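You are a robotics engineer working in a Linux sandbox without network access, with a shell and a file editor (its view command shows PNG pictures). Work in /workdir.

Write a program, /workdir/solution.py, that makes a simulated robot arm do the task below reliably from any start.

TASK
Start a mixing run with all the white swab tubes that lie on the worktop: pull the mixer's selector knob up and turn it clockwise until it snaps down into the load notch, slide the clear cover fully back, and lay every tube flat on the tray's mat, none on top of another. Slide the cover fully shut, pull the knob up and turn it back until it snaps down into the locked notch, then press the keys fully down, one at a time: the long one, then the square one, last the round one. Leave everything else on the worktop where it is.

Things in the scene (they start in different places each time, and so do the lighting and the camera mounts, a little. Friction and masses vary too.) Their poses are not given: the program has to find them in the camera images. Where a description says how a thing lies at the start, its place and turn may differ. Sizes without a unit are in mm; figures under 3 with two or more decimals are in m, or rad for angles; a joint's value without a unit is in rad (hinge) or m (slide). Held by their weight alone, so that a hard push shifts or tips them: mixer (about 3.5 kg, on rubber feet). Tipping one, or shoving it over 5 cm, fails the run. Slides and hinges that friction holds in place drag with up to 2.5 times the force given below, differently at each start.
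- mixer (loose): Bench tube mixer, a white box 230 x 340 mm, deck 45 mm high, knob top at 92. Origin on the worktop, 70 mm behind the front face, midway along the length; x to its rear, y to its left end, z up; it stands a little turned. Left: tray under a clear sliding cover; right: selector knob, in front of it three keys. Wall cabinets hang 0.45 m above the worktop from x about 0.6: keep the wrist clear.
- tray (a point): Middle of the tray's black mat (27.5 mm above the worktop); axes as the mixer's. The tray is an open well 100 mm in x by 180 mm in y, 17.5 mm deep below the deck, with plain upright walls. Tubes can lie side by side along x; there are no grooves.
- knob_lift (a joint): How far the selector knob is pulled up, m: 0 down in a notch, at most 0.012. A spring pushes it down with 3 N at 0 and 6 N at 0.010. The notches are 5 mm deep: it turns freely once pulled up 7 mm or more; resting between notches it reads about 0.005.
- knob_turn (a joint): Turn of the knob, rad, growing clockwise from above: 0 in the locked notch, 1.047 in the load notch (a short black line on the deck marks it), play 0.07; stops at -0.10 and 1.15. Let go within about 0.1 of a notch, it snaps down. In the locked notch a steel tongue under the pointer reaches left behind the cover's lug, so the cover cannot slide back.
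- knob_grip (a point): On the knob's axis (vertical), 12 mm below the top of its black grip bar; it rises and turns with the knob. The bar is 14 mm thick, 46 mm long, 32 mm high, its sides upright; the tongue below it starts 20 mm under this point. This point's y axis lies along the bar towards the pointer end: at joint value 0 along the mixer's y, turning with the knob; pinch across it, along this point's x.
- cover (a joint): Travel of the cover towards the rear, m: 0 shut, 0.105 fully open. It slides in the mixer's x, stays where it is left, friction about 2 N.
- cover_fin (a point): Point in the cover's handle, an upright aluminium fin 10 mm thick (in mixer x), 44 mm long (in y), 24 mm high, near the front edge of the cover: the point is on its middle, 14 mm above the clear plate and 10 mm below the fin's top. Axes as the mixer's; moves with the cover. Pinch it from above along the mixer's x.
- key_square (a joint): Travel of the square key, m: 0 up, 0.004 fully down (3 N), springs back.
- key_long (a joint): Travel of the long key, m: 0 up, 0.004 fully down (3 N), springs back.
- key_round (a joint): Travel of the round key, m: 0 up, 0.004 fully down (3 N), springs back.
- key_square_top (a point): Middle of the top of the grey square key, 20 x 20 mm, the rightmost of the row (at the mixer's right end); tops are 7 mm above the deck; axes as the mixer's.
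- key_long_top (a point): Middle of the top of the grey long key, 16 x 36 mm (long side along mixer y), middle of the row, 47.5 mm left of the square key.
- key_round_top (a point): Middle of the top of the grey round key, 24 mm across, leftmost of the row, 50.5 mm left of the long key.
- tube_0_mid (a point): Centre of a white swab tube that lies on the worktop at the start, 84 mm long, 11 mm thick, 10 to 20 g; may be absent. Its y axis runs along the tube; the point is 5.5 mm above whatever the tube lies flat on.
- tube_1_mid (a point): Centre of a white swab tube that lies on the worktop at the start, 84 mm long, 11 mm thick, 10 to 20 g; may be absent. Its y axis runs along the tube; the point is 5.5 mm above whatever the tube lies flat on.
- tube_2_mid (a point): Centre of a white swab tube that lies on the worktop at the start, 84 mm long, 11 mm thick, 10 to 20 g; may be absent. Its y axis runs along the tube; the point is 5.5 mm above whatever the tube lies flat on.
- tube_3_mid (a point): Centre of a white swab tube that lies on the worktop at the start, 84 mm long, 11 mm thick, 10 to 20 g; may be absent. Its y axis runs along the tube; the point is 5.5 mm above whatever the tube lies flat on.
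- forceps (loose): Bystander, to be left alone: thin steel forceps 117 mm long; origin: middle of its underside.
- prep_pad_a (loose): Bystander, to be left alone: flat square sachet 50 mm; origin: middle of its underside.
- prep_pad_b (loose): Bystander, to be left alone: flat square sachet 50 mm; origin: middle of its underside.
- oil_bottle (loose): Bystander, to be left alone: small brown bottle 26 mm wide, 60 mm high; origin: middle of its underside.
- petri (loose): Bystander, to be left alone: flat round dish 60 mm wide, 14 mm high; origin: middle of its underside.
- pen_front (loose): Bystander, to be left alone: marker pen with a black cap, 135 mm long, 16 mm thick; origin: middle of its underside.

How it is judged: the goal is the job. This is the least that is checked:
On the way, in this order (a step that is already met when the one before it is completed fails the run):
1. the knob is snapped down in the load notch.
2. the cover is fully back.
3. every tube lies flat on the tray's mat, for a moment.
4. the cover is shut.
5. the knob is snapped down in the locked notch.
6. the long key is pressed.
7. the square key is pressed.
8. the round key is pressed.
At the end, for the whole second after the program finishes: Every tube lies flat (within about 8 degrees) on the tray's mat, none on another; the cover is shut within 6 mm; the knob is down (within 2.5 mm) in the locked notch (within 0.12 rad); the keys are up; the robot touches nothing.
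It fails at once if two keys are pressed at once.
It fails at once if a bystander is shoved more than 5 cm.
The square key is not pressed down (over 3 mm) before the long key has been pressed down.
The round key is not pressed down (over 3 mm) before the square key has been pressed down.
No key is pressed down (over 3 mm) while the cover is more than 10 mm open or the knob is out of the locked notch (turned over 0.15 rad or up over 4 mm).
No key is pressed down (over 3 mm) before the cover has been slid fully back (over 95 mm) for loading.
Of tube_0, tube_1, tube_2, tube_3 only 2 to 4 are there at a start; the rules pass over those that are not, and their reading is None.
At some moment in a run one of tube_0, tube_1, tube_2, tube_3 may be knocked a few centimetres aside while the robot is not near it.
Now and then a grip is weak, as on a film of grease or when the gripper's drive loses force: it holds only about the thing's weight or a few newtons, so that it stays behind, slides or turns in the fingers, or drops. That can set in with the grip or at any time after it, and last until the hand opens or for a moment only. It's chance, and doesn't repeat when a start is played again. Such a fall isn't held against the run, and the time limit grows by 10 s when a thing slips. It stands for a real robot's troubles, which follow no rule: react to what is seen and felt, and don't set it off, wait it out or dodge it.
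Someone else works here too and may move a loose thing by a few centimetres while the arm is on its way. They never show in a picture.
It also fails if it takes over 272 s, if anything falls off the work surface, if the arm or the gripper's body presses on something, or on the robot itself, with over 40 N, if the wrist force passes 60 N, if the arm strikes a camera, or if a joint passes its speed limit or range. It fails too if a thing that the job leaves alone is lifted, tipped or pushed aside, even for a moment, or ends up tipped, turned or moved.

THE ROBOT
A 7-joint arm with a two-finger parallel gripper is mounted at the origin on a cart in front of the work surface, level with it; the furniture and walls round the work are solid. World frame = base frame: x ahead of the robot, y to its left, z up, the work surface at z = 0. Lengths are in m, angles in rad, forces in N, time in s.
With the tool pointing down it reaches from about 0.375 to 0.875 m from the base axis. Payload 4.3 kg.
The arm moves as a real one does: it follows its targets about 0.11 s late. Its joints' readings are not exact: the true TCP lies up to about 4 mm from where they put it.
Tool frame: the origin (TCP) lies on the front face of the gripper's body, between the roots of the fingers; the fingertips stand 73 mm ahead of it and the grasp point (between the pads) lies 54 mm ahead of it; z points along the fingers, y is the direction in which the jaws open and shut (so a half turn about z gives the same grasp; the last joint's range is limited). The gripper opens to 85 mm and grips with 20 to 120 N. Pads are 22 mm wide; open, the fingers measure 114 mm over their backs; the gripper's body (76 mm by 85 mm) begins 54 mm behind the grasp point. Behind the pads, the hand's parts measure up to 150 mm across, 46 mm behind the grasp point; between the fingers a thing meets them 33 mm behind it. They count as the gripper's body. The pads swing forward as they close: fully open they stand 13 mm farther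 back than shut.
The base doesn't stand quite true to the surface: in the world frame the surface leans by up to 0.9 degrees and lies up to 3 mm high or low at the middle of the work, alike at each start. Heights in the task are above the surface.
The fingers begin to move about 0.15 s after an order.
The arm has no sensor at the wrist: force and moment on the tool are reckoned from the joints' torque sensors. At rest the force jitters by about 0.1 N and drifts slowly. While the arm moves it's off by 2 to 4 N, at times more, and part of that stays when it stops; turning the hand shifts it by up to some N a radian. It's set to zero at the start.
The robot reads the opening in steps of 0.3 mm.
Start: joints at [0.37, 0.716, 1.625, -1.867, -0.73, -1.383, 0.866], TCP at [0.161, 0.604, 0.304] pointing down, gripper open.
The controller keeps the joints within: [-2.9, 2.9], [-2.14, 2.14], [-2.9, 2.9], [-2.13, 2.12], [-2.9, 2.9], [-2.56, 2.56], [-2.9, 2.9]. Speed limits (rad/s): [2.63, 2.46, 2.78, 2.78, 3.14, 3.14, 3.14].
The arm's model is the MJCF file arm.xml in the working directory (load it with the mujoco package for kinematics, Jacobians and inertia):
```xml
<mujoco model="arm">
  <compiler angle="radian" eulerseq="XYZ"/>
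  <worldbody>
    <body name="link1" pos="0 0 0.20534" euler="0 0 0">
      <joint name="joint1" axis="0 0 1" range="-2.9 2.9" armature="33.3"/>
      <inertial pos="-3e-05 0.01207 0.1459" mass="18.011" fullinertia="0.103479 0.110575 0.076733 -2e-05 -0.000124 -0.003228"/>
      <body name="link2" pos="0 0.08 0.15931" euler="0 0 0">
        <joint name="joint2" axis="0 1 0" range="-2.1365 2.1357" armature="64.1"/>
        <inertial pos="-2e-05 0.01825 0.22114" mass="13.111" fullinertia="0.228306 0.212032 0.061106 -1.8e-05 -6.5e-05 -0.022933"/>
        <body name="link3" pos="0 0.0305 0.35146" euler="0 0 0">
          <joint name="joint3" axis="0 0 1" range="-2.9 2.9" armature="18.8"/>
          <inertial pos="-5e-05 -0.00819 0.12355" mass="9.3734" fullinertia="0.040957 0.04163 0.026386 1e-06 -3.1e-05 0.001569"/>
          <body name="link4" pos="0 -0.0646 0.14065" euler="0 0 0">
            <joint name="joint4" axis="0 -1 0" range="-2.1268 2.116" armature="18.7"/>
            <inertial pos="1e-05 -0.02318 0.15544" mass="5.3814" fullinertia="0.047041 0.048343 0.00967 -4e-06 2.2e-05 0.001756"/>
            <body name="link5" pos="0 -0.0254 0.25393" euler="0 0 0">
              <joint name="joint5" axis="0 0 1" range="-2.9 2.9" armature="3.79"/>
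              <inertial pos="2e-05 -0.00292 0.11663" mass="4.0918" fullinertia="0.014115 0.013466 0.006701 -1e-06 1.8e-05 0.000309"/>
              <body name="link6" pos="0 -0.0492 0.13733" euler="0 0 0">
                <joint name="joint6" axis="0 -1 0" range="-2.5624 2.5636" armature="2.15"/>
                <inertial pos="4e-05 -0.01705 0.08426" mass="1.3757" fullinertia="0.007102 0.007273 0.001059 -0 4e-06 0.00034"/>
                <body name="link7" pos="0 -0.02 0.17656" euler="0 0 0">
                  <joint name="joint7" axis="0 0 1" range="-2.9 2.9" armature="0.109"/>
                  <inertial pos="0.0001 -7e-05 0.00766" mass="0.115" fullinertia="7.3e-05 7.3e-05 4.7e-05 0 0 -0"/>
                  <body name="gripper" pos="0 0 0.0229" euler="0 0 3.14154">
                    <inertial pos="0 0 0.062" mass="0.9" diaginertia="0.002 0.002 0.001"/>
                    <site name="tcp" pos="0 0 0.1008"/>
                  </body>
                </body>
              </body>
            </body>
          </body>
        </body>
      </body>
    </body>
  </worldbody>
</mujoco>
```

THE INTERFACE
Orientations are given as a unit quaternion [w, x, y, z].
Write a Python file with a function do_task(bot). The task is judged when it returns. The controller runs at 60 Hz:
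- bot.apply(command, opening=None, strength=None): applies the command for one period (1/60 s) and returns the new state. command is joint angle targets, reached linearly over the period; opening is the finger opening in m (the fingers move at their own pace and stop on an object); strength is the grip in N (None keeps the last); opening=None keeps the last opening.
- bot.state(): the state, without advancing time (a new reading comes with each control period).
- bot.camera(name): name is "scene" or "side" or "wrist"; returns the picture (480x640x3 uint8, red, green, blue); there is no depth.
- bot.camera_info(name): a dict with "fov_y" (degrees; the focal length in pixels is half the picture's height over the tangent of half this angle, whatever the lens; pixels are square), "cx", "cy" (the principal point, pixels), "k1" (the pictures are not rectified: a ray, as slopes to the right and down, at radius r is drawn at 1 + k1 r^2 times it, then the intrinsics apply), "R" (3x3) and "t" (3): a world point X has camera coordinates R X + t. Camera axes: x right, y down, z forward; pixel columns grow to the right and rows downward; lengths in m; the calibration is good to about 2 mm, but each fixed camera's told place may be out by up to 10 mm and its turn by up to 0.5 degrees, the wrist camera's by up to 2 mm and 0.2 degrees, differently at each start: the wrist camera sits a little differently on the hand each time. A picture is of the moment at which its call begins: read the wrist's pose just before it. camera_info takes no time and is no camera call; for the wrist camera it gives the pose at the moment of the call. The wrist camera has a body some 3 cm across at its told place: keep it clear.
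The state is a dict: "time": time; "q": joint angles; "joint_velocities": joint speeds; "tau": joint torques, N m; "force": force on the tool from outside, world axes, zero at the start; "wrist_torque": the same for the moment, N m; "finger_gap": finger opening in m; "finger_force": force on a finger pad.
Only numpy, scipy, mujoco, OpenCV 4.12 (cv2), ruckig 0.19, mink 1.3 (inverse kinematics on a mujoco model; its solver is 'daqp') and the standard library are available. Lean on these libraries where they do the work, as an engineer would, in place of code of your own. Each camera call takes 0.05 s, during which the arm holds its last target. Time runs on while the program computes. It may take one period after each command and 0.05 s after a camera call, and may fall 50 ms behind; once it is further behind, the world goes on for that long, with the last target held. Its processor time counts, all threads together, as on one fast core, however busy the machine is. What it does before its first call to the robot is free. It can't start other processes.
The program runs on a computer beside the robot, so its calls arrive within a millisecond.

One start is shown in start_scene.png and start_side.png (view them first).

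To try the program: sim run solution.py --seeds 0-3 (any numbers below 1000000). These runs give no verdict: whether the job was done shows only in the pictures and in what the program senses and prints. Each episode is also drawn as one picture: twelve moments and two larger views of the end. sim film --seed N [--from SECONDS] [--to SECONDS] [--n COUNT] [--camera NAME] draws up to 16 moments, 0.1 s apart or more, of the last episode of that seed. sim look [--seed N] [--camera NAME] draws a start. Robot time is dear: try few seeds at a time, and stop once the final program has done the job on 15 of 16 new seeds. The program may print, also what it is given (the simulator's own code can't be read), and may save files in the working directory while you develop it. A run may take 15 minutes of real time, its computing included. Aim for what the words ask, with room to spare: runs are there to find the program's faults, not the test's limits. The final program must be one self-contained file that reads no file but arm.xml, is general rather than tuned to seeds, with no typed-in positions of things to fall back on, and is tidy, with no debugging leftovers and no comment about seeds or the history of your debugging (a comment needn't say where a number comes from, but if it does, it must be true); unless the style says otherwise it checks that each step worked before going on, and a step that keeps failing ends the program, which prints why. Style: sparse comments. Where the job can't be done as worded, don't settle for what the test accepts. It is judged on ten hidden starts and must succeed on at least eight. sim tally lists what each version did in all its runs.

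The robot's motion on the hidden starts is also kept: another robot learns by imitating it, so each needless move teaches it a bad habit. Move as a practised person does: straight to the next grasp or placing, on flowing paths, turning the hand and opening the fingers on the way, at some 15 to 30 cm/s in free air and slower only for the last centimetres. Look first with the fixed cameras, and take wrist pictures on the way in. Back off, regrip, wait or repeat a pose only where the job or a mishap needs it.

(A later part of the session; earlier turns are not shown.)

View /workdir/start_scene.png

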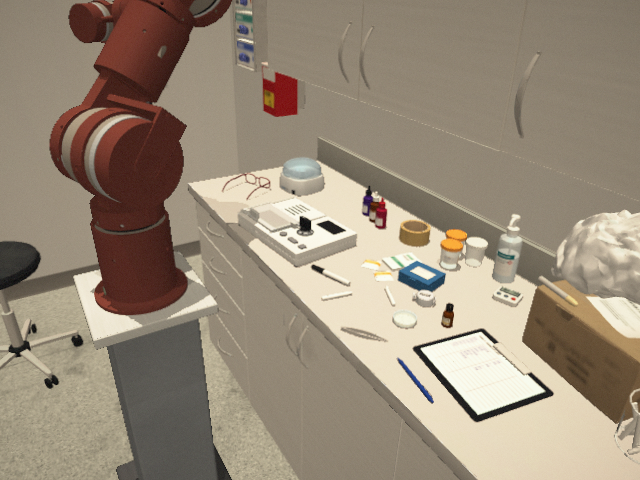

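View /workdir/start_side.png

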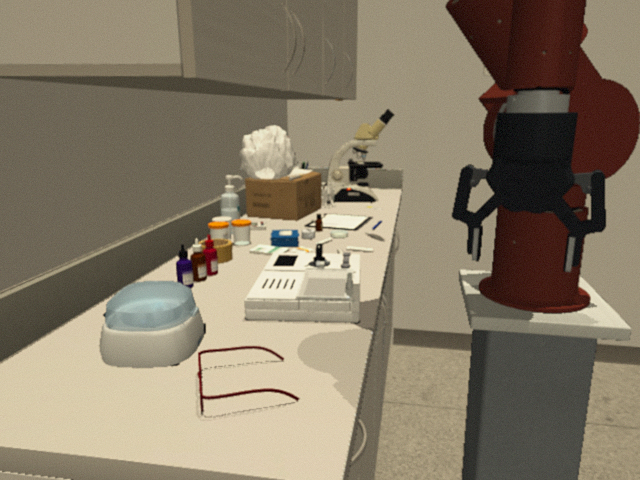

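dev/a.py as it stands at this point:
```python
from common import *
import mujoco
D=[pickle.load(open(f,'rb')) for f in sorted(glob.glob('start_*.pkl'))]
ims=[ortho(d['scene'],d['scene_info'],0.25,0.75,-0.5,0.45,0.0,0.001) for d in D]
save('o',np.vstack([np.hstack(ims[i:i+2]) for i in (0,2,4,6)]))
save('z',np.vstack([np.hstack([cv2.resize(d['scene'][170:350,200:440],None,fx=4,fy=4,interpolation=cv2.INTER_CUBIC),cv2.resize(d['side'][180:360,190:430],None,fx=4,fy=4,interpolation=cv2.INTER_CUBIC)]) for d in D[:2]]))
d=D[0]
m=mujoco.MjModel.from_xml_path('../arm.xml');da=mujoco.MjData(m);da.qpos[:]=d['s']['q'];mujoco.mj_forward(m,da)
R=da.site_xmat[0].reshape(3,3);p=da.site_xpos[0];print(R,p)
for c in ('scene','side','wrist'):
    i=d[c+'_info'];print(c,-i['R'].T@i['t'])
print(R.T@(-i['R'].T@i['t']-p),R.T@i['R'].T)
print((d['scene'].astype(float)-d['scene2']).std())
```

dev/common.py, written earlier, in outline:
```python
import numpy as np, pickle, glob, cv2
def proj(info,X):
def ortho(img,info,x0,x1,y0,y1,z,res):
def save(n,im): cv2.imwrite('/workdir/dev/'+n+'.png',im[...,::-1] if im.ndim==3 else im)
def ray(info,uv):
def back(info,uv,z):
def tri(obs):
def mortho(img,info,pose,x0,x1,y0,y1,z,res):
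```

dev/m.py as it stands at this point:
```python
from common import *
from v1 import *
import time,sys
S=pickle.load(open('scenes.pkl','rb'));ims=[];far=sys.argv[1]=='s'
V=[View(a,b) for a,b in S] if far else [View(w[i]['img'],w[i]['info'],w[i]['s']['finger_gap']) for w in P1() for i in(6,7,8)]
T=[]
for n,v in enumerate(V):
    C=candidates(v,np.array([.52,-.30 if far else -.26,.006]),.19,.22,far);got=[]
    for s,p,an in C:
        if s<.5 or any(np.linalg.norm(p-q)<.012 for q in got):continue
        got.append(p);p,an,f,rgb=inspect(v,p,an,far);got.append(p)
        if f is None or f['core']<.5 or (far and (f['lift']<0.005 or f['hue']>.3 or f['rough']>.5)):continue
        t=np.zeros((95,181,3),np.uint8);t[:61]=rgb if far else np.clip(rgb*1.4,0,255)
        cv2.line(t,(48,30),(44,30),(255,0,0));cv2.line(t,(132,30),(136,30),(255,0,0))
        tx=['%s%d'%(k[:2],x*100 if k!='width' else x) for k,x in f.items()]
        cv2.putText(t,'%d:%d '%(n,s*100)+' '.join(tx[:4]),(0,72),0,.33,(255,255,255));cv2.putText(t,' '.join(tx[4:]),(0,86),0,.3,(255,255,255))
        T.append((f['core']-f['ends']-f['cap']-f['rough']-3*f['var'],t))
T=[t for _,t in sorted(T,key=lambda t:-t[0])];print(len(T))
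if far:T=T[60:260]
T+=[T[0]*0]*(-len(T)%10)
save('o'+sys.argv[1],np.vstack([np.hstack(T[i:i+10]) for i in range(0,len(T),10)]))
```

```bash
cd /workdir && cat > solution.py <<'E'
"""Load the swab tubes into the bench mixer and start it."""
from dataclasses import dataclass

import cv2
import mink
import mujoco
import numpy as np
import ruckig
from scipy.spatial.transform import Rotation

cv2.setNumThreads(1)

# Hand and motion. Hand positions are those of the pinch point, TIP behind the shut fingertips.
DT = 1 / 60
PINCH, TIP, PINCH_TO_WRIST = 0.063, 0.010, 0.363
SPEED_LIMITS = np.array([2.63, 2.46, 2.78, 2.78, 3.14, 3.14, 3.14])
FAST, NEAR, CREEP = 0.28, 0.12, 0.015
YAW_RANGE = (-1.9, 1.3)

# The mixer, in its own frame.
BODY = (-0.070, 0.160, -0.170, 0.170)
TRAY = (-0.050, 0.050, -0.015, 0.165)
DECK, MAT, COVER_TOP, KNOB_TOP, KEY_TOP = 0.045, 0.0275, 0.052, 0.092, 0.052
KNOB = np.array([0.030, -0.075, 0.080])
LOCKED, LOAD = 0.0, 1.047
FIN = np.array([-0.0465, 0.095, 0.069])
COVER_TRAVEL, KEY_TRAVEL = 0.105, 0.004
KEYS = {"long": (-0.0355, -0.1025), "square": (-0.0355, -0.150), "round": (-0.0355, -0.052)}
CARRY = 0.125

TUBE_LENGTH, TUBE_RADIUS = 0.084, 0.0055
UP = np.array([0.0, 0.0, 1.0])


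class Failure(Exception):
    """A step that could not be done."""


def rz(angle):
    c, s = np.cos(angle), np.sin(angle)
    return np.array([[c, -s, 0], [s, c, 0], [0, 0, 1]])


def apart(a, b):
    return float(np.hypot(a[0] - b[0], a[1] - b[1]))


def outside(points, box):
    """Signed distance of points from a box in the plane."""
    x, y = points[..., 0], points[..., 1]
    return np.maximum(np.maximum(box[0] - x, x - box[1]), np.maximum(box[2] - y, y - box[3]))


@dataclass
class Frame:
    p: np.ndarray
    yaw: float

    def world(self, points):
        return np.asarray(points) @ rz(self.yaw).T + self.p

    def local(self, points):
        return (np.asarray(points) - self.p) @ rz(self.yaw)

    def grid(self, half_x, half_y, step):
        """World points of a level raster: columns run along x, rows along y."""
        x, y = (np.arange(-round(h / step), round(h / step) + 1) * step for h in (half_x, half_y))
        axes = rz(self.yaw)
        return self.p + x[None, :, None] * axes[:, 0] + y[:, None, None] * axes[:, 1]

    def spine(self):
        """Points along a tube that lies on this frame's x axis."""
        return self.world(np.outer(np.linspace(-0.5, 0.5, 15) * TUBE_LENGTH, [1, 0, 0]))


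# ---------------------------------------------------------------- motion

class Arm:
    """Moves the hand by overlapping straight strokes, which add up to rounded paths.

    A pose is x, y, z, yaw, the wrist's lean towards x and y, and an offset of the elbow.
    """

    def __init__(self, bot):
        self.bot, self.state = bot, bot.state()
        self.model = mujoco.MjModel.from_xml_path("arm.xml")
        self.data = mujoco.MjData(self.model)
        self.config = mink.Configuration(self.model, np.array(self.state["q"]))
        self.hand_task = mink.FrameTask("tcp", "site", 1.0, 0.5)
        self.elbow_task = mink.PostureTask(self.model, 0.03 * np.eye(7)[2])
        self.limits = [
            mink.ConfigurationLimit(self.model, gain=0.2, min_distance_from_limits=0.03),
            mink.VelocityLimit(self.model, {f"joint{i + 1}": 0.75 * v for i, v in enumerate(SPEED_LIMITS)})]
        p, axes = self.hand()
        yaw = np.arctan2(axes[1, 0], axes[0, 0])
        self.goal = np.r_[p, yaw, -axes[:2, 2], self.state["q"][2] - self.elbow(p)]
        self.pose, self.strokes, self.clock = self.goal.copy(), [], 0.0
        self.opening = self.strength = None

    @staticmethod
    def elbow(p):
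        """Joint 3 swings the elbow aside for near points, where joint 4 would run out of range."""
        return 0.45 - 1.25 * np.exp(-((max(np.hypot(p[0], p[1]), 0.33) - 0.33) / 0.19) ** 2)

    @staticmethod
    def cabinet_lean(p):
        """Lean towards the base that keeps the wrist clear of the wall cabinets."""
        reach = 0.485 + 0.085 * np.exp(-max(p[2] - TIP, 0) / 0.04)
        return 0.006 * np.logaddexp(0, (p[0] - reach) / 0.006) / PINCH_TO_WRIST

    def hand(self):
        self.data.qpos[:] = self.state["q"]
        mujoco.mj_kinematics(self.model, self.data)
        axes = self.data.site_xmat[0].reshape(3, 3).copy()
        return self.data.site_xpos[0] + PINCH * axes[:, 2], axes

    @property
    def p(self):
        return self.hand()[0]

    @property
    def gap(self):
        return self.state["finger_gap"]

    @property
    def force(self):
        return np.asarray(self.state["force"])

    @property
    def time_left(self):
        return max([start + path.duration - self.clock for start, path, _ in self.strokes], default=0.0)

    def move(self, p=None, yaw=None, lean=None, speed=FAST):
        """Begins a stroke to a new goal, on top of those under way."""
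        goal = self.goal.copy()
        for part, value in ((slice(0, 3), p), (3, yaw), (slice(4, 6), lean), (6, 0.0)):
            if value is not None:
                goal[part] = value
        d, self.goal = goal - self.goal, goal
        length = max(np.linalg.norm(d[:3]), 0.19 * abs(d[3]), 0.5 * np.linalg.norm(d[4:6]), 0.3 * abs(d[6]))
        if length > 1e-5:
            ask, path = ruckig.InputParameter(1), ruckig.Trajectory(1)
            ask.current_position, ask.target_position = [-length], [0.0]
            ask.max_velocity, ask.max_acceleration, ask.max_jerk = [speed], [0.8], [6.0]
            ruckig.Ruckig(1).calculate(ask, path)
            self.strokes.append((self.clock, path, d / length))

    def step(self, pace=1.0):
        self.clock += pace * DT
        self.strokes = [s for s in self.strokes if self.clock < s[0] + s[1].duration]
        self.pose = self.goal + sum(path.at_time(self.clock - start)[0][0] * d for start, path, d in self.strokes)
        p, (yaw, lean_x, lean_y, elbow) = self.pose[:3], self.pose[3:]
        lean_x = min(lean_x + 0.0, -self.cabinet_lean(p)) if lean_x < 0 else lean_x - self.cabinet_lean(p)
        axes = Rotation.from_rotvec([-lean_y, lean_x, 0]).as_matrix() @ rz(yaw) @ np.diag([1, -1, -1])
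        self.hand_task.set_target(
            mink.SE3.from_rotation_and_translation(mink.SO3.from_matrix(axes), p - PINCH * axes[:, 2]))
        self.elbow_task.set_target(np.full(7, self.elbow(p) + elbow))
        rates = mink.solve_ik(self.config, [self.hand_task, self.elbow_task], DT, "daqp", 1e-6, limits=self.limits)
        self.config.integrate_inplace(rates, DT)
        self.state = self.bot.apply(self.config.q, self.opening, self.strength)

    def run(self, left=0.0, until=None):
        """Follows the strokes until `left` seconds of them remain; True if `until` came first."""
        while self.time_left > left:
            self.step()
            if until and until():
                return True
            if np.linalg.norm(self.force) > 30:
                self.stop()
                raise Failure("the hand ran into something")
        return False

    def wait(self, seconds, until=None):
        for _ in range(round(seconds / DT)):
            self.step()
            if until and until():
                return True
        return False

    def stop(self):
        """Stays where the hand really is."""
        self.goal, self.strokes = np.r_[self.p, self.pose[3:]], []

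    def brake(self):
        for pace in np.linspace(1, 0, 15):
            self.step(pace)
        self.goal, self.strokes = self.pose.copy(), []

    def push(self, p, direction, limit, before=0.003, beyond=0.004, speed=NEAR):
        """Moves to p and creeps on past it; stops and returns True when resisted by `limit` newtons."""
        history = []

        def resisted():
            history.append(-self.force @ direction)
            return history[-1] - np.median(history[-45:]) > limit

        self.move(p - before * direction, speed=speed)
        hit = self.run(0.15, resisted)
        if not hit:
            self.move(p + beyond * direction, speed=CREEP)
            hit = self.run(0, resisted) or self.wait(0.15, resisted)
        if hit:
            self.stop()
        return hit

    def grip(self, strength):
        self.opening, self.strength = 0.0, strength
        gaps = [self.gap]

        def still():
            gaps.append(self.gap)
            return len(gaps) > 16 and gaps[-5] - gaps[-1] < 2e-4

        self.wait(1.2, still)
        return self.gap

    def release(self, opening):
        clear = min(self.gap + 0.004, opening - 0.001)
        self.opening = opening
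        self.wait(0.8, lambda: self.gap > clear)


# ---------------------------------------------------------------- pictures

class View:
    """A picture with its calibration; `free` marks the pixels that the hand does not hide."""

    def __init__(self, image, info, gap=None, shift=(0, 0, 0)):
        self.image, self.axes, self.k1 = image, np.asarray(info["R"]), info["k1"]
        self.focal = 240 / np.tan(np.radians(info["fov_y"]) / 2)
        self.centre = np.array([info["cx"], info["cy"]])
        self.eye = -self.axes.T @ (np.asarray(info["t"]) + shift)
        self.far = gap is None
        self.shade = logarithm(cv2.cvtColor(image, cv2.COLOR_RGB2GRAY))
        self.free = np.zeros(self.shade.shape, np.uint8)
        self.free[2:-2, 2:-2] = 1
        if not self.far:
            h, top = 1300 * gap, 285 + 2000 * gap ** 2
            finger = [(h - 8, top), (h + 28, top), (h + 62, top + 45), (h + 135, top + 55),
                      (330, 440 - 0.8 * h), (330, 480), (0, 480), (0, 405), (h - 8, 405)]
            for side in (-1, 1):
                cv2.fillPoly(self.free, [np.int32([(325 + side * u, v) for u, v in finger])], 0)

    def project(self, points):
        c = ((points - self.eye) @ self.axes.T).astype(np.float32)
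        depth = np.maximum(c[..., 2], 1e-3)
        x, y = c[..., 0] / depth, c[..., 1] / depth
        scale = float(self.focal) * (1 + float(self.k1) * np.minimum(x * x + y * y, 3))
        return x * scale + float(self.centre[0]), y * scale + float(self.centre[1])

    def sample(self, points, image):
        u, v = self.project(points)
        return cv2.remap(image, u, v, cv2.INTER_LINEAR), cv2.remap(self.free, u, v, cv2.INTER_NEAREST) > 0


def logarithm(pixels):
    return np.log(pixels.astype(np.float32) + 12)


def mount_error(view):
    """Offset of the wrist camera from its told place, from where it sees the open fingertips."""
    def edge(profile, places):
        rise = np.diff(profile)
        k = 1 + rise[1:-1].argmax()
        return np.average((places[k - 1:k + 2] + places[k:k + 3]) / 2, weights=np.maximum(rise[k - 1:k + 2], 1e-6))

    tips, rows = [], np.arange(322, 292, -1)
    for inward, column in ((1, 212), (-1, 437)):
        columns = column + inward * np.arange(-13, 14)
        u = edge(view.shade[338:352, columns].mean(0), columns)
        tips.append((u, edge(view.shade[rows][:, round(u) - inward * np.arange(5, 11)].mean(1), rows)))
    nominal_pixel, nominal_span, nominal_depth = np.array([324.9, 301.0]), 224.5, 0.141
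    depth = nominal_depth * nominal_span / (tips[1][0] - tips[0][0])
    seen = np.r_[(np.mean(tips, 0) - view.centre) / view.focal, 1] * depth
    return np.clip(seen - np.r_[(nominal_pixel - view.centre) / view.focal, 1] * nominal_depth, -0.005, 0.005)


# ---------------------------------------------------------------- the mixer

def box_edges(x, y, size_x, size_y, z):
    """Points on the outline of a dark rectangle, each with its outward normal."""
    along_x = np.linspace(-1, 1, max(int(size_x / 0.004), 3)) * max(size_x / 2 - 0.003, 0)
    along_y = np.linspace(-1, 1, int(size_y / 0.005)) * (size_y / 2 - 0.003)
    return np.array([(x + s * size_x / 2, y + v, z, s, 0, 0) for s in (-1, 1) for v in along_y]
                    + [(x + u, y + s * size_y / 2, z, 0, s, 0) for s in (-1, 1) for u in along_x])


def arc_edges(x, y, radius, z, half_angle=np.pi):
    a = np.arange(-half_angle, half_angle, 0.004 / radius)
    return np.c_[x + radius * np.cos(a), y + radius * np.sin(a), np.full(len(a), z), np.cos(a), np.sin(a), 0 * a]


# Display, keys, dial and vents.
DECK_EDGES = np.vstack(
    [box_edges(0.115, -0.0957, 0.0503, 0.0903, 0.0455), box_edges(*KEYS["long"], 0.0166, 0.0366, KEY_TOP),
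     box_edges(*KEYS["square"], 0.0206, 0.0206, KEY_TOP), arc_edges(*KEYS["round"], 0.0123, KEY_TOP),
     arc_edges(0.0297, -0.0755, 0.027, 0.046, 0.9)]
    + [box_edges(0.075 + 0.015 * i, 0.0748, 0.0046, 0.0606, 0.0457) for i in range(5)])


def mixer_edges(view, frame, cover_open):
    """The deck's dark marks and, if it is uncovered, the mat's outline as this view sees it."""
    if not cover_open:
        return DECK_EDGES
    mat = box_edges(0, 0.075, 0.100, 0.180, MAT)
    mat = mat[mat[:, 3] < 1][::2]
    behind_rim = ((frame.local(view.eye) - mat[:, :3]) * mat[:, 3:]).sum(1) > 0
    mat[behind_rim, 2] = DECK
    return np.vstack([DECK_EDGES, mat])


def search_mixer(view, guess, reach, turn, cover_open=False):
    """Coarse pose: the shift and turn at which the mixer's edges best match the picture's."""
    step = 0.003 if view.far else 0.002
    edges, n = mixer_edges(view, guess, cover_open), round(reach / step)
    middle = np.array([0.04, 0.0, DECK])
    shade, free = view.sample(Frame(guess.world(middle), guess.yaw).grid(0.15 + reach, 0.21 + reach, step), view.shade)
    free = cv2.erode(free.astype(np.uint8), np.ones((3, 3)))
    shade = cv2.GaussianBlur(shade, (3, 3), 0)
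    gx, gy = (cv2.Sobel(shade, cv2.CV_32F, *d, ksize=1) for d in ((1, 0), (0, 1)))
    weight = free / (np.hypot(gx, gy) + 0.15)
    gx, gy = (np.lib.stride_tricks.sliding_window_view(g * weight, (2 * n + 1, 2 * n + 1)) for g in (gx, gy))
    eye = guess.local(view.eye) - middle
    best = (-np.inf, guess)
    for angle in np.arange(-round(turn / 0.025), round(turn / 0.025) + 1) * 0.025:
        points, normals = (edges[:, :3] - middle) @ rz(angle).T, (edges[:, 3:] @ rz(angle).T).astype(np.float32)
        points = eye + (points - eye) * (eye[2] / (eye[2] - points[:, 2:]))
        c, r = (np.round(points[:, :2] / step).astype(int) + np.array(shade.shape[::-1]) // 2 - n).T
        r, c = np.clip(r, 0, gx.shape[0] - 1), np.clip(c, 0, gx.shape[1] - 1)
        score = np.tensordot(normals[:, 0], gx[r, c], 1) + np.tensordot(normals[:, 1], gy[r, c], 1)
        i, j = np.unravel_index(score.argmax(), score.shape)
        if score[i, j] > best[0]:
            centre = guess.world(middle + [(j - n) * step, (i - n) * step, 0])
            best = (score[i, j], Frame(centre - rz(guess.yaw + angle) @ middle, guess.yaw + angle))
    return best[1], best[0] / len(edges)


def fit_mixer(view, frame, cover_open):
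    """Fine pose from the edges near where `frame` puts them; None if too few of them agree."""
    edges, height = mixer_edges(view, frame, cover_open), frame.p[2]
    for reach in (0.005, 0.003, 0.002):
        offsets = np.linspace(-reach, reach, 21)
        points, normals = frame.world(edges[:, :3]), edges[:, 3:] @ rz(frame.yaw).T
        shade, free = view.sample(points[:, None] + offsets[:, None] * normals[:, None], view.shade)
        rise = np.maximum(shade[:, 2:] - shade[:, :-2], 0)
        rise *= abs(offsets[1:-1] - offsets[1:-1][rise.argmax(1), None]) < 0.0011
        miss, seen = rise @ offsets[1:-1] / (rise.sum(1) + 1e-6), free.all(1)
        sharp, rays = seen & (rise.sum(1) > 0.12), points - view.eye
        jacobian = np.c_[normals[:, :2], -(normals * rays).sum(1) / rays[:, 2],
                         np.cross(points - frame.p, normals)[:, 2]]
        x, prior = np.zeros(4), np.array([0.05, 0.05, 0.5, 1e-3])
        for scale in (reach / 2, 0.001, 0.0006, 0.0006):
            weighted = jacobian.T * (sharp / (1 + ((jacobian @ x - miss) / scale) ** 2) ** 2)
            x = np.linalg.solve(weighted @ jacobian + np.diag(prior),
                                weighted @ miss + prior * [0, 0, height - frame.p[2], 0])
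        frame = Frame(frame.p + x[:3], frame.yaw + x[3])
    agree = sharp & (abs(jacobian @ x - miss) < 0.0008)
    for axis in (3, 4):
        facing = abs(edges[:, axis]) > 0.7
        if (agree & facing).sum() < max(8, 0.5 * (seen & facing).sum()):
            return None
    return frame


def read_knob(view, mixer):
    """Turn and lift of the knob from the white line on its bar; None if that is not seen."""
    angles, lifts = np.arange(-0.2, 1.25, 0.02), np.arange(-0.002, 0.008, 0.001)
    line = [(0, r, 0) for r in np.linspace(0.0025, 0.0195, 12)] * 2
    around = [(s * 0.002, r, 0) for s in (-1, 1) for r in np.linspace(0.003, 0.019, 6)]
    around += [(0, r, 0) for r in (0.0, 0.001, 0.021, 0.022)] * 3
    pattern = np.array([np.array(line + around) @ rz(-a).T for a in angles]) + [*KNOB[:2], KNOB_TOP]
    points = pattern[:, None] + lifts[:, None, None] * UP
    shade, free = view.sample(mixer.world(points.reshape(-1, 48, 3)), view.shade)
    score = ((shade[:, :24].mean(1) - shade[:, 24:].mean(1)) * free.all(1)).reshape(len(angles), -1)
    i, j = np.unravel_index(score.argmax(), score.shape)
    return (angles[i], lifts[j]) if score[i, j] > 0.3 else None


# ---------------------------------------------------------------- the tubes

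def stripes(shade, rows, contrast):
    """Evidence, per pixel, that it is brighter and that it is darker than both sides `rows` away."""
    padded = np.pad(shade, ((rows, rows), (0, 0)), "edge")
    above, below = padded[:-2 * rows], padded[2 * rows:]
    return (np.clip((shade - np.maximum(above, below)) / contrast, -0.5, 1),
            np.clip((np.minimum(above, below) - shade) / (2 * contrast), 0, 1))


def stripe_candidates(view, area, half_x, half_y, step=0.002):
    """Bright tube-long stripes in a level area, best first. White stands out most in blue."""
    points = area.grid(half_x, half_y, step)
    rgb, free = view.sample(points, view.image)
    shade, free = cv2.GaussianBlur(logarithm(rgb[..., 2]), (3, 3), 0.7), free.astype(np.float32)
    h, w = shade.shape
    best, heading = np.zeros((2, h, w), np.float32)
    for angle in np.arange(0, np.pi, np.pi / 24):
        size = np.int32(abs(rz(angle)[:2, :2]) @ [w, h]) + 2
        turn = cv2.getRotationMatrix2D((w / 2, h / 2), np.degrees(angle), 1)
        turn[:, 2] += (size - [w, h]) / 2
        turned = cv2.warpAffine(shade, turn, size, borderMode=cv2.BORDER_REPLICATE)
        bright, dark = stripes(turned, 6, 0.04) if view.far else stripes(turned, 4, 0.08)
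        if view.far:
            bright = 0.7 * bright + 0.3 * cv2.dilate(dark, np.ones((9, 1)))
        score = cv2.blur(bright * cv2.warpAffine(free, turn, size), (39, 1))
        score = cv2.warpAffine(score, turn, (w, h), flags=cv2.INTER_LINEAR | cv2.WARP_INVERSE_MAP)
        heading[score > best] = angle
        best = np.maximum(best, score)
    peaks = np.argwhere((best > 0.5) & (best == cv2.dilate(best, np.ones((7, 7)))))
    return [Frame(points[r, c], area.yaw + heading[r, c]) for r, c in sorted(peaks, key=lambda rc: -best[tuple(rc)])]


def fit_tube(view, tube):
    """Centres a candidate on its stripe; None unless it looks like a tube."""
    u, v = np.arange(-80, 81), np.arange(-24, 25)
    core, axis = abs(u) <= 38, abs(v) <= 2
    for last in (False, False, True):
        rgb, free = view.sample(tube.grid(0.080, 0.024, 0.001), view.image)
        colour = cv2.GaussianBlur(logarithm(rgb), (5, 3), 0)
        blue, seen = colour[..., 2], free[24]
        bright = np.maximum(stripes(blue, 12, 0.04)[0] if view.far else stripes(blue, 8, 0.08)[0], 0) * free
        line, band = bright[axis].max(0), bright[abs(v) <= 6][:, core]
        mass = band.sum(0)
        if (mass > 1).sum() < 30:
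            return None
        if last:
            break
        middle, weight = v[abs(v) <= 6] @ band / (mass + 1e-6), np.minimum(mass, 4)
        for _ in range(2):
            slope, offset = np.polyfit(u[core], middle, 1, w=weight)
            weight = np.minimum(mass, 4) / (1 + (slope * u[core] + offset - middle) ** 2)
        fit = np.convolve((line - 0.45) * seen, np.ones(83), "same")[abs(u) <= 25]
        slide = np.flatnonzero(fit > fit.max() - 0.5).mean() - 25
        tube = Frame(tube.world([slide * 0.001, (slope * slide + offset) * 0.001, 0]), tube.yaw + np.arctan(slope))

    ends = [(side * u > 50) & (side * u < 66) for side in (-1, 1)]
    columns, level = core & seen, blue[axis].max(0)
    if columns.sum() < 50 or line[columns].mean() < (0.85 if view.far else 0.65):
        return None
    if max(line[end].mean() for end in ends) > 0.5:
        return None
    hue = colour[..., 0] - colour[..., 2]
    if np.percentile(abs(hue[abs(v) <= 16][:, columns] - np.median(hue[24, columns])), 85) > 0.3:
        return None
    red = colour[..., 0]
    black = (np.minimum(red[:10].max(0), red[-10:].max(0)) - red[axis].min(0) > 0.4) & (hue[24] < hue[24, columns].mean() + 0.3)
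    if max((black & seen)[end].mean() for end in ends) > 0.7:
        return None
    if view.far:
        around = np.r_[blue[abs(v) > 12][:, core].ravel(), np.repeat(blue[axis][:, ends[0] | ends[1]].ravel(), 8)]
        return tube if np.median(level[columns]) > np.percentile(around, 78) + 0.03 else None
    return tube


def find_tubes(view, area, half_x, half_y, allowed=lambda tube: True):
    tubes, tried = [], []
    for candidate in stripe_candidates(view, area, half_x, half_y):
        if allowed(candidate) and all(apart(candidate.p, p) > 0.008 for p in tried):
            tried.append(candidate.p)
            tube = fit_tube(view, candidate)
            if tube and allowed(tube) and all(apart(tube.p, other.p) > 0.008 for other in tubes):
                tubes.append(tube)
    return tubes


def spacing(a, b):
    return np.linalg.norm(a[:, None, :2] - b[None, :, :2], axis=2).min()


# ---------------------------------------------------------------- the job

class Job:
    def __init__(self, bot):
        self.bot, self.arm = bot, Arm(bot)
        self.shift = mount_error(self.look("wrist", (0, 0, 0)))
        self.cover_open, self.knob_angle, self.loaded = False, LOCKED, []
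        view = self.look("scene")
        in_reach = Frame(np.array([0.50, 0.10, 0.0]), 0.0)
        self.mixer, match = search_mixer(view, in_reach, 0.24, 0.55)
        if match < 0.15:
            raise Failure("the mixer is not in sight")
        self.worktop = 0.0
        self.tubes = self.tubes_on_worktop(view)

    def look(self, name="wrist", shift=None):
        info = self.bot.camera_info(name)
        if name != "wrist":
            return View(self.bot.camera(name), info)
        return View(self.bot.camera(name), info, self.arm.gap, self.shift if shift is None else shift)

    def track_mixer(self):
        """Takes a wrist picture and updates the mixer's pose; returns the view if that worked."""
        view = self.look()
        frame = fit_mixer(view, self.mixer, self.cover_open)
        if not frame or apart(frame.p, self.mixer.p) > 0.003:
            guess, _ = search_mixer(view, self.mixer, 0.06, 0.2, self.cover_open)
            frame = fit_mixer(view, guess, self.cover_open)
        if frame:
            self.mixer = frame
            return view

    def hover(self, point, turn, lean=(0, 0)):
        """Heads for a point over the mixer, looking on the way in; returns the last view."""
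        arm = self.arm

        def aim():
            arm.move(self.mixer.world(point), self.mixer.yaw + turn, lean)

        aim()
        if arm.time_left > 1.6:
            arm.run(0.75)
            self.track_mixer()
            aim()
        for attempt in range(4):
            arm.run(0.15)
            before, view = self.mixer.world(point), self.track_mixer()
            aim()
            if view and apart(before, self.mixer.world(point)) < 0.008:
                return view
            if not view:
                arm.move(arm.goal[:3] + 0.04 * (attempt + 1) * UP)
                arm.run()
                self.track_mixer()
                aim()
        raise Failure("the mixer cannot be made out")

    def rise(self, height, clear):
        """Starts up to a height over the worktop and returns once the hand is above `clear`."""
        arm = self.arm
        arm.move(np.r_[arm.goal[:2], self.mixer.p[2] + height])
        arm.run(0, lambda: arm.pose[2] > self.mixer.p[2] + clear)

    def knob_is_at(self, view, angle):
        reading = view and read_knob(view, self.mixer)
        if reading:
            self.knob_angle = reading[0]
        return bool(reading) and abs(reading[0] - angle) < 0.11 and reading[1] < 0.003

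    def turn_knob(self, target):
        arm, above = self.arm, np.r_[KNOB[:2], CARRY]
        for _ in range(5):
            arm.opening = 0.040
            back = arm.cabinet_lean(self.mixer.world(KNOB + 0.01 * UP))

            def lean(angle):
                return -back * np.array([1, np.tan(LOAD / 2 - angle)])

            view = self.hover(above, np.pi / 2 - self.knob_angle, lean(self.knob_angle))
            if self.knob_is_at(view, target):
                return
            start, grip = self.knob_angle, self.mixer.world(KNOB)
            arm.move(yaw=self.mixer.yaw + np.pi / 2 - start, lean=lean(start))
            if self.descend(grip) and 0.011 < arm.grip(40) < 0.023:
                arm.move(grip + 0.010 * UP, speed=0.04)
                arm.run()
                arm.wait(0.1)
                torque = arm.state["wrist_torque"][2]
                arm.move(yaw=self.mixer.yaw + np.pi / 2 - target, lean=lean(target), speed=0.18)
                jammed = arm.run(0, lambda: abs(arm.state["wrist_torque"][2] - torque) > 0.6)
                if jammed:
                    arm.brake()
                else:
                    arm.move(grip + 0.005 * UP, speed=0.04)
                    arm.run(0.1)
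            arm.release(0.040)
            self.rise(CARRY, KNOB_TOP + TIP + 0.01)
            if self.knob_is_at(self.track_mixer(), target):
                return
            print("the knob is not in its notch; trying again")
        raise Failure("the knob does not go into its notch")

    def descend(self, p):
        """Lowers the open fingers round something; False if they land on it."""
        arm, start = self.arm, self.arm.force[2]
        arm.move(p, speed=NEAR)
        blocked = arm.run(0.05, lambda: arm.force[2] - start > 8)
        if blocked:
            arm.stop()
        return not blocked

    def slide_cover(self, start, end):
        arm = self.arm
        for _ in range(3):
            arm.opening = 0.034
            lean = (-arm.cabinet_lean(self.mixer.world(FIN + [COVER_TRAVEL, 0, 0])), 0)
            self.hover(FIN + [start, 0, 0.045], np.pi / 2, lean)
            if self.descend(self.mixer.world(FIN + [start, 0, 0])) and 0.007 < arm.grip(25) < 0.018:
                direction = rz(self.mixer.yaw)[:, 0] * np.sign(end - COVER_TRAVEL / 2)
                arm.push(self.mixer.world(FIN + [end, 0, 0]), direction, 5, 0.002, 0.003, 0.15)
                start = self.mixer.local(arm.p)[0] - FIN[0]
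            arm.release(0.034)
            self.cover_open = start > COVER_TRAVEL - 0.005
            self.rise(CARRY, 0.097)
            if abs(start - end) < 0.004:
                return
            print("the cover is not at its stop; trying again")
        raise Failure("the cover does not reach its stop")

    def press(self, name):
        arm, top = self.arm, np.r_[KEYS[name], KEY_TOP + TIP]
        arm.opening = 0.0
        for _ in range(3):
            self.hover(top + 0.022 * UP, min(np.pi / 2, 1.5 - self.mixer.yaw))
            bottom = self.mixer.world(top - KEY_TRAVEL * UP)
            stopped = arm.push(bottom, -UP, 6, 0.004, 0.003)
            arm.wait(0.1)
            height = arm.p[2] - bottom[2]
            self.rise(top[2] + 0.022, top[2] + 0.008)
            if stopped and abs(height) < 0.0025:
                return
            print(f"the {name} key did not go down; trying again")
        raise Failure(f"the {name} key does not go down")

    def off_mixer(self, tube):
        return outside(self.mixer.local(tube.spine()), BODY).min() > 0

    def tubes_on_worktop(self, view):
        def visible(tube):
            ray = tube.p + (view.eye - tube.p) * DECK / view.eye[2]
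            return self.off_mixer(tube) and outside(self.mixer.local(ray), BODY) > 0.01

        area = Frame(np.array([0.53, -0.20, self.worktop + TUBE_RADIUS]), 0.0)
        return find_tubes(view, area, 0.20, 0.38, visible)

    def tubes_in_tray(self, view):
        area = Frame(self.mixer.world([0, 0.075, MAT + TUBE_RADIUS]), self.mixer.yaw)
        return find_tubes(view, area, 0.064, 0.104, lambda tube: outside(self.mixer.local(tube.p), TRAY) < 0)

    def sight(self, tube, reach):
        """Looks for the tube again through the wrist camera."""
        found = find_tubes(self.look(), Frame(tube.p, 0.0), reach + 0.04, reach + 0.04, self.off_mixer)
        found = [t for t in found if apart(t.p, tube.p) < reach]
        return min(found, key=lambda t: apart(t.p, tube.p) + 0.02 * abs(np.sin(t.yaw - tube.yaw)), default=None)

    def pick(self, tube):
        arm = self.arm
        arm.opening = 0.024

        def aim(height):
            yaws = [y for y in tube.yaw % np.pi + np.pi * np.arange(-2, 2) if YAW_RANGE[0] <= y <= YAW_RANGE[1]]
            yaw = min(yaws, key=lambda y: abs(y - arm.goal[3]))
            arm.move(np.r_[tube.p[:2], height], yaw, (0, 0))

        aim(CARRY)
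        arm.run(0.45)
        first = self.sight(tube, 0.07)
        tube = first or tube
        aim(0.065)
        arm.run(0.12)
        second = self.sight(tube, 0.06)
        if not (first or second):
            return False
        tube = second or tube
        aim(0.065)
        floor = np.r_[tube.p[:2], self.worktop + TIP]
        if arm.push(floor, -UP, 4, 0.003, 0.008):
            self.worktop = arm.p[2] - TIP
        arm.move(arm.goal[:3] + 0.0015 * UP)
        return 0.007 < arm.grip(25) < 0.014

    def place(self):
        arm = self.arm
        self.rise(CARRY, 0.05)
        y = 0.140 - 0.036 * len(self.loaded)
        view = self.hover([0, y, CARRY], 0)
        arm.push(self.mixer.world([0, y, MAT + TIP + 0.0015]), -UP, 4, 0.001, 0.0)
        arm.release(0.022)
        self.rise(CARRY, CARRY - 0.02)
        view = self.track_mixer()
        self.loaded.append(y)

    def load(self):
        for _ in range(8):
            self.tubes = self.tubes_on_worktop(self.look("scene"))
            if not self.tubes:
                return
            if self.pick(min(self.tubes, key=lambda t: apart(t.p, self.arm.p))):
                self.place()
            else:
                self.arm.release(0.024)
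                self.rise(CARRY, 0.1)

    def run(self):
        self.turn_knob(LOAD)
        self.slide_cover(0.0, COVER_TRAVEL)
        self.load()
        self.slide_cover(COVER_TRAVEL, 0.0)
        self.turn_knob(LOCKED)
        for name in KEYS:
            self.press(name)
        self.rise(CARRY, CARRY)


def do_task(bot):
    try:
        Job(bot).run()
    except Failure as reason:
        print(f"Stopped: {reason}.")
E
cat > dev/rec.py <<'E'

# ---- dev recorder
import pickle as _pk, time as _tm, sys as _sy, traceback as _tb
class _Rec:
    def __init__(s,bot): s.b=bot; s.L=[]; s.S=[]; s.E=[]; s.job=None
    def state(s): return s.b.state()
    def where(s):
        f=_sy._getframe(2);n=[]
        while f and f.f_code.co_name!='do_task': n.append(f.f_code.co_name);f=f.f_back
        return '/'.join(x for x in n[::-1] if x not in('run','step','w','_orig','look'))
    def apply(s,q,o=None,st=None):
        if 'HOOK' in globals(): q,o,st=HOOK(s,q,o,st)
        r=s.b.apply(q,o,st); s.L.append((np.array(q),o,r,s.where())); return r
    def camera_info(s,n): return s.b.camera_info(n)
    def camera(s,n):
        j=s.job;d=dict(cam=n,info=s.b.camera_info(n),s=s.b.state(),where=s.where(),shift=getattr(j,'shift',None),open=getattr(j,'cover_open',False),mixer=(j.mixer.p,j.mixer.yaw) if hasattr(j,'mixer') else None)
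        d['img']=s.b.camera(n); s.S.append(d); return d['img']
_do=do_task
def do_task(bot):
    r=_Rec(bot);oi=Job.__init__
    def init(self,b): r.job=self; oi(self,b)
    Job.__init__=init
    global print
    import builtins
    def print(*a): builtins.print('%.1f'%bot.state()['time'],*a)
    try: _do(r)
    except Exception: _tb.print_exc(file=_sy.stdout)
    key=int(abs(bot.camera_info('scene')['t'][0])*1e7)
    builtins.print('log',key,'mixer',r.job.mixer.p.round(3),round(r.job.mixer.yaw,2))
    _pk.dump((r.L,r.S),open('/workdir/dev/logs/%d.pkl'%key,'wb'))
E
mkdir -p dev/logs; cat > dev/go <<'E'
#!/bin/bash
cd /workdir; cat solution.py dev/rec.py $2 > dev/run.py; sim run dev/run.py --seeds $1
E
chmod +x dev/go; cd dev; cat > m.py <<'E'
from common import *
import sys,time;sys.path.insert(0,'..')
from solution import *
S=pickle.load(open('scenes.pkl','rb'));ims=[]
for n,(a,b) in enumerate(S):
    v=View(a,b);t=time.time();j=Job.__new__(Job);j.worktop=0
    j.mixer,sc=search_mixer(v,Frame(np.array([.5,.1,0]),0.),.24,.55);t1=time.time();T=j.tubes_on_worktop(v);t2=time.time()
    o=ortho(a,b,.33,.73,-.57,.37,0.006,.003);px=lambda x:(int((.37-x[1])/.003),int((.73-x[0])/.003))
    for t_ in T: cv2.line(o,px(t_.spine()[0]),px(t_.spine()[-1]),(255,0,0))
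    for e in j.mixer.world(DECK_EDGES[::3,:3]): cv2.circle(o,px(back(b,proj(b,e),.006)),0,(0,200,0))
    cv2.putText(o,'%d %.2f %d'%(n,sc,len(T)),(0,10),0,.4,(255,0,0));ims.append(o)
    print(j.mixer.p[:2].round(2),round(j.mixer.yaw,2),end=';')
print(t1-t,t2-t1)
save('o',np.vstack([np.hstack(ims[i:i+6]) for i in range(0,48,6)]))
E
python m.py
```

View /workdir/dev/o.png

```text
[0.46 0.11] 0.2;[0.48 0.2 ] 0.28;[0.49 0.13] 0.05;[0.46 0.18] 0.08;[0.54 0.09] 0.08;[0.46 0.12] 0.15;[0.44 0.17] 0.12;[0.46 0.16] 0.1;[0.47 0.19] 0.05;[0.49 0.1 ] 0.18;[0.46 0.15] 0.12;[0.48 0.15] 0.25;[0.53 0.09] 0.1;[0.49 0.06] 0.15;[0.47 0.15] 0.15;[0.47 0.2 ] 0.2;[0.46 0.17] 0.15;[0.49 0.04] 0.12;[0.49 0.19] 0.15;[0.48 0.2 ] 0.2;[0.46 0.13] 0.05;[0.47 0.12] 0.25;[0.48 0.15] 0.2;[0.48 0.17] 0.22;[0.48 0.16] 0.25;[0.47 0.21] 0.15;[0.52 0.11] 0.1;[0.46 0.09] 0.15;[0.47 0.12] 0.2;[0.48 0.1 ] 0.18;[0.47 0.11] 0.1;[0.45 0.19] 0.15;[0.48 0.16] 0.2;[0.49 0.09] 0.12;[0.46 0.18] 0.32;[0.47 0.18] 0.25;[0.49 0.17] 0.15;[0.47 0.09] 0.28;[0.47 0.14] 0.12;[0.47 0.12] 0.18;[0.49 0.1 ] 0.25;[0.48 0.2 ] 0.18;[0.48 0.18] 0.22;[0.48 0.14] 0.32;[0.47 0.11] 0.12;[0.5  0.12] 0.2;[0.48 0.16] 0.25;[0.47 0.18] 0.08;0.3575098514556885 0.07731080055236816
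```

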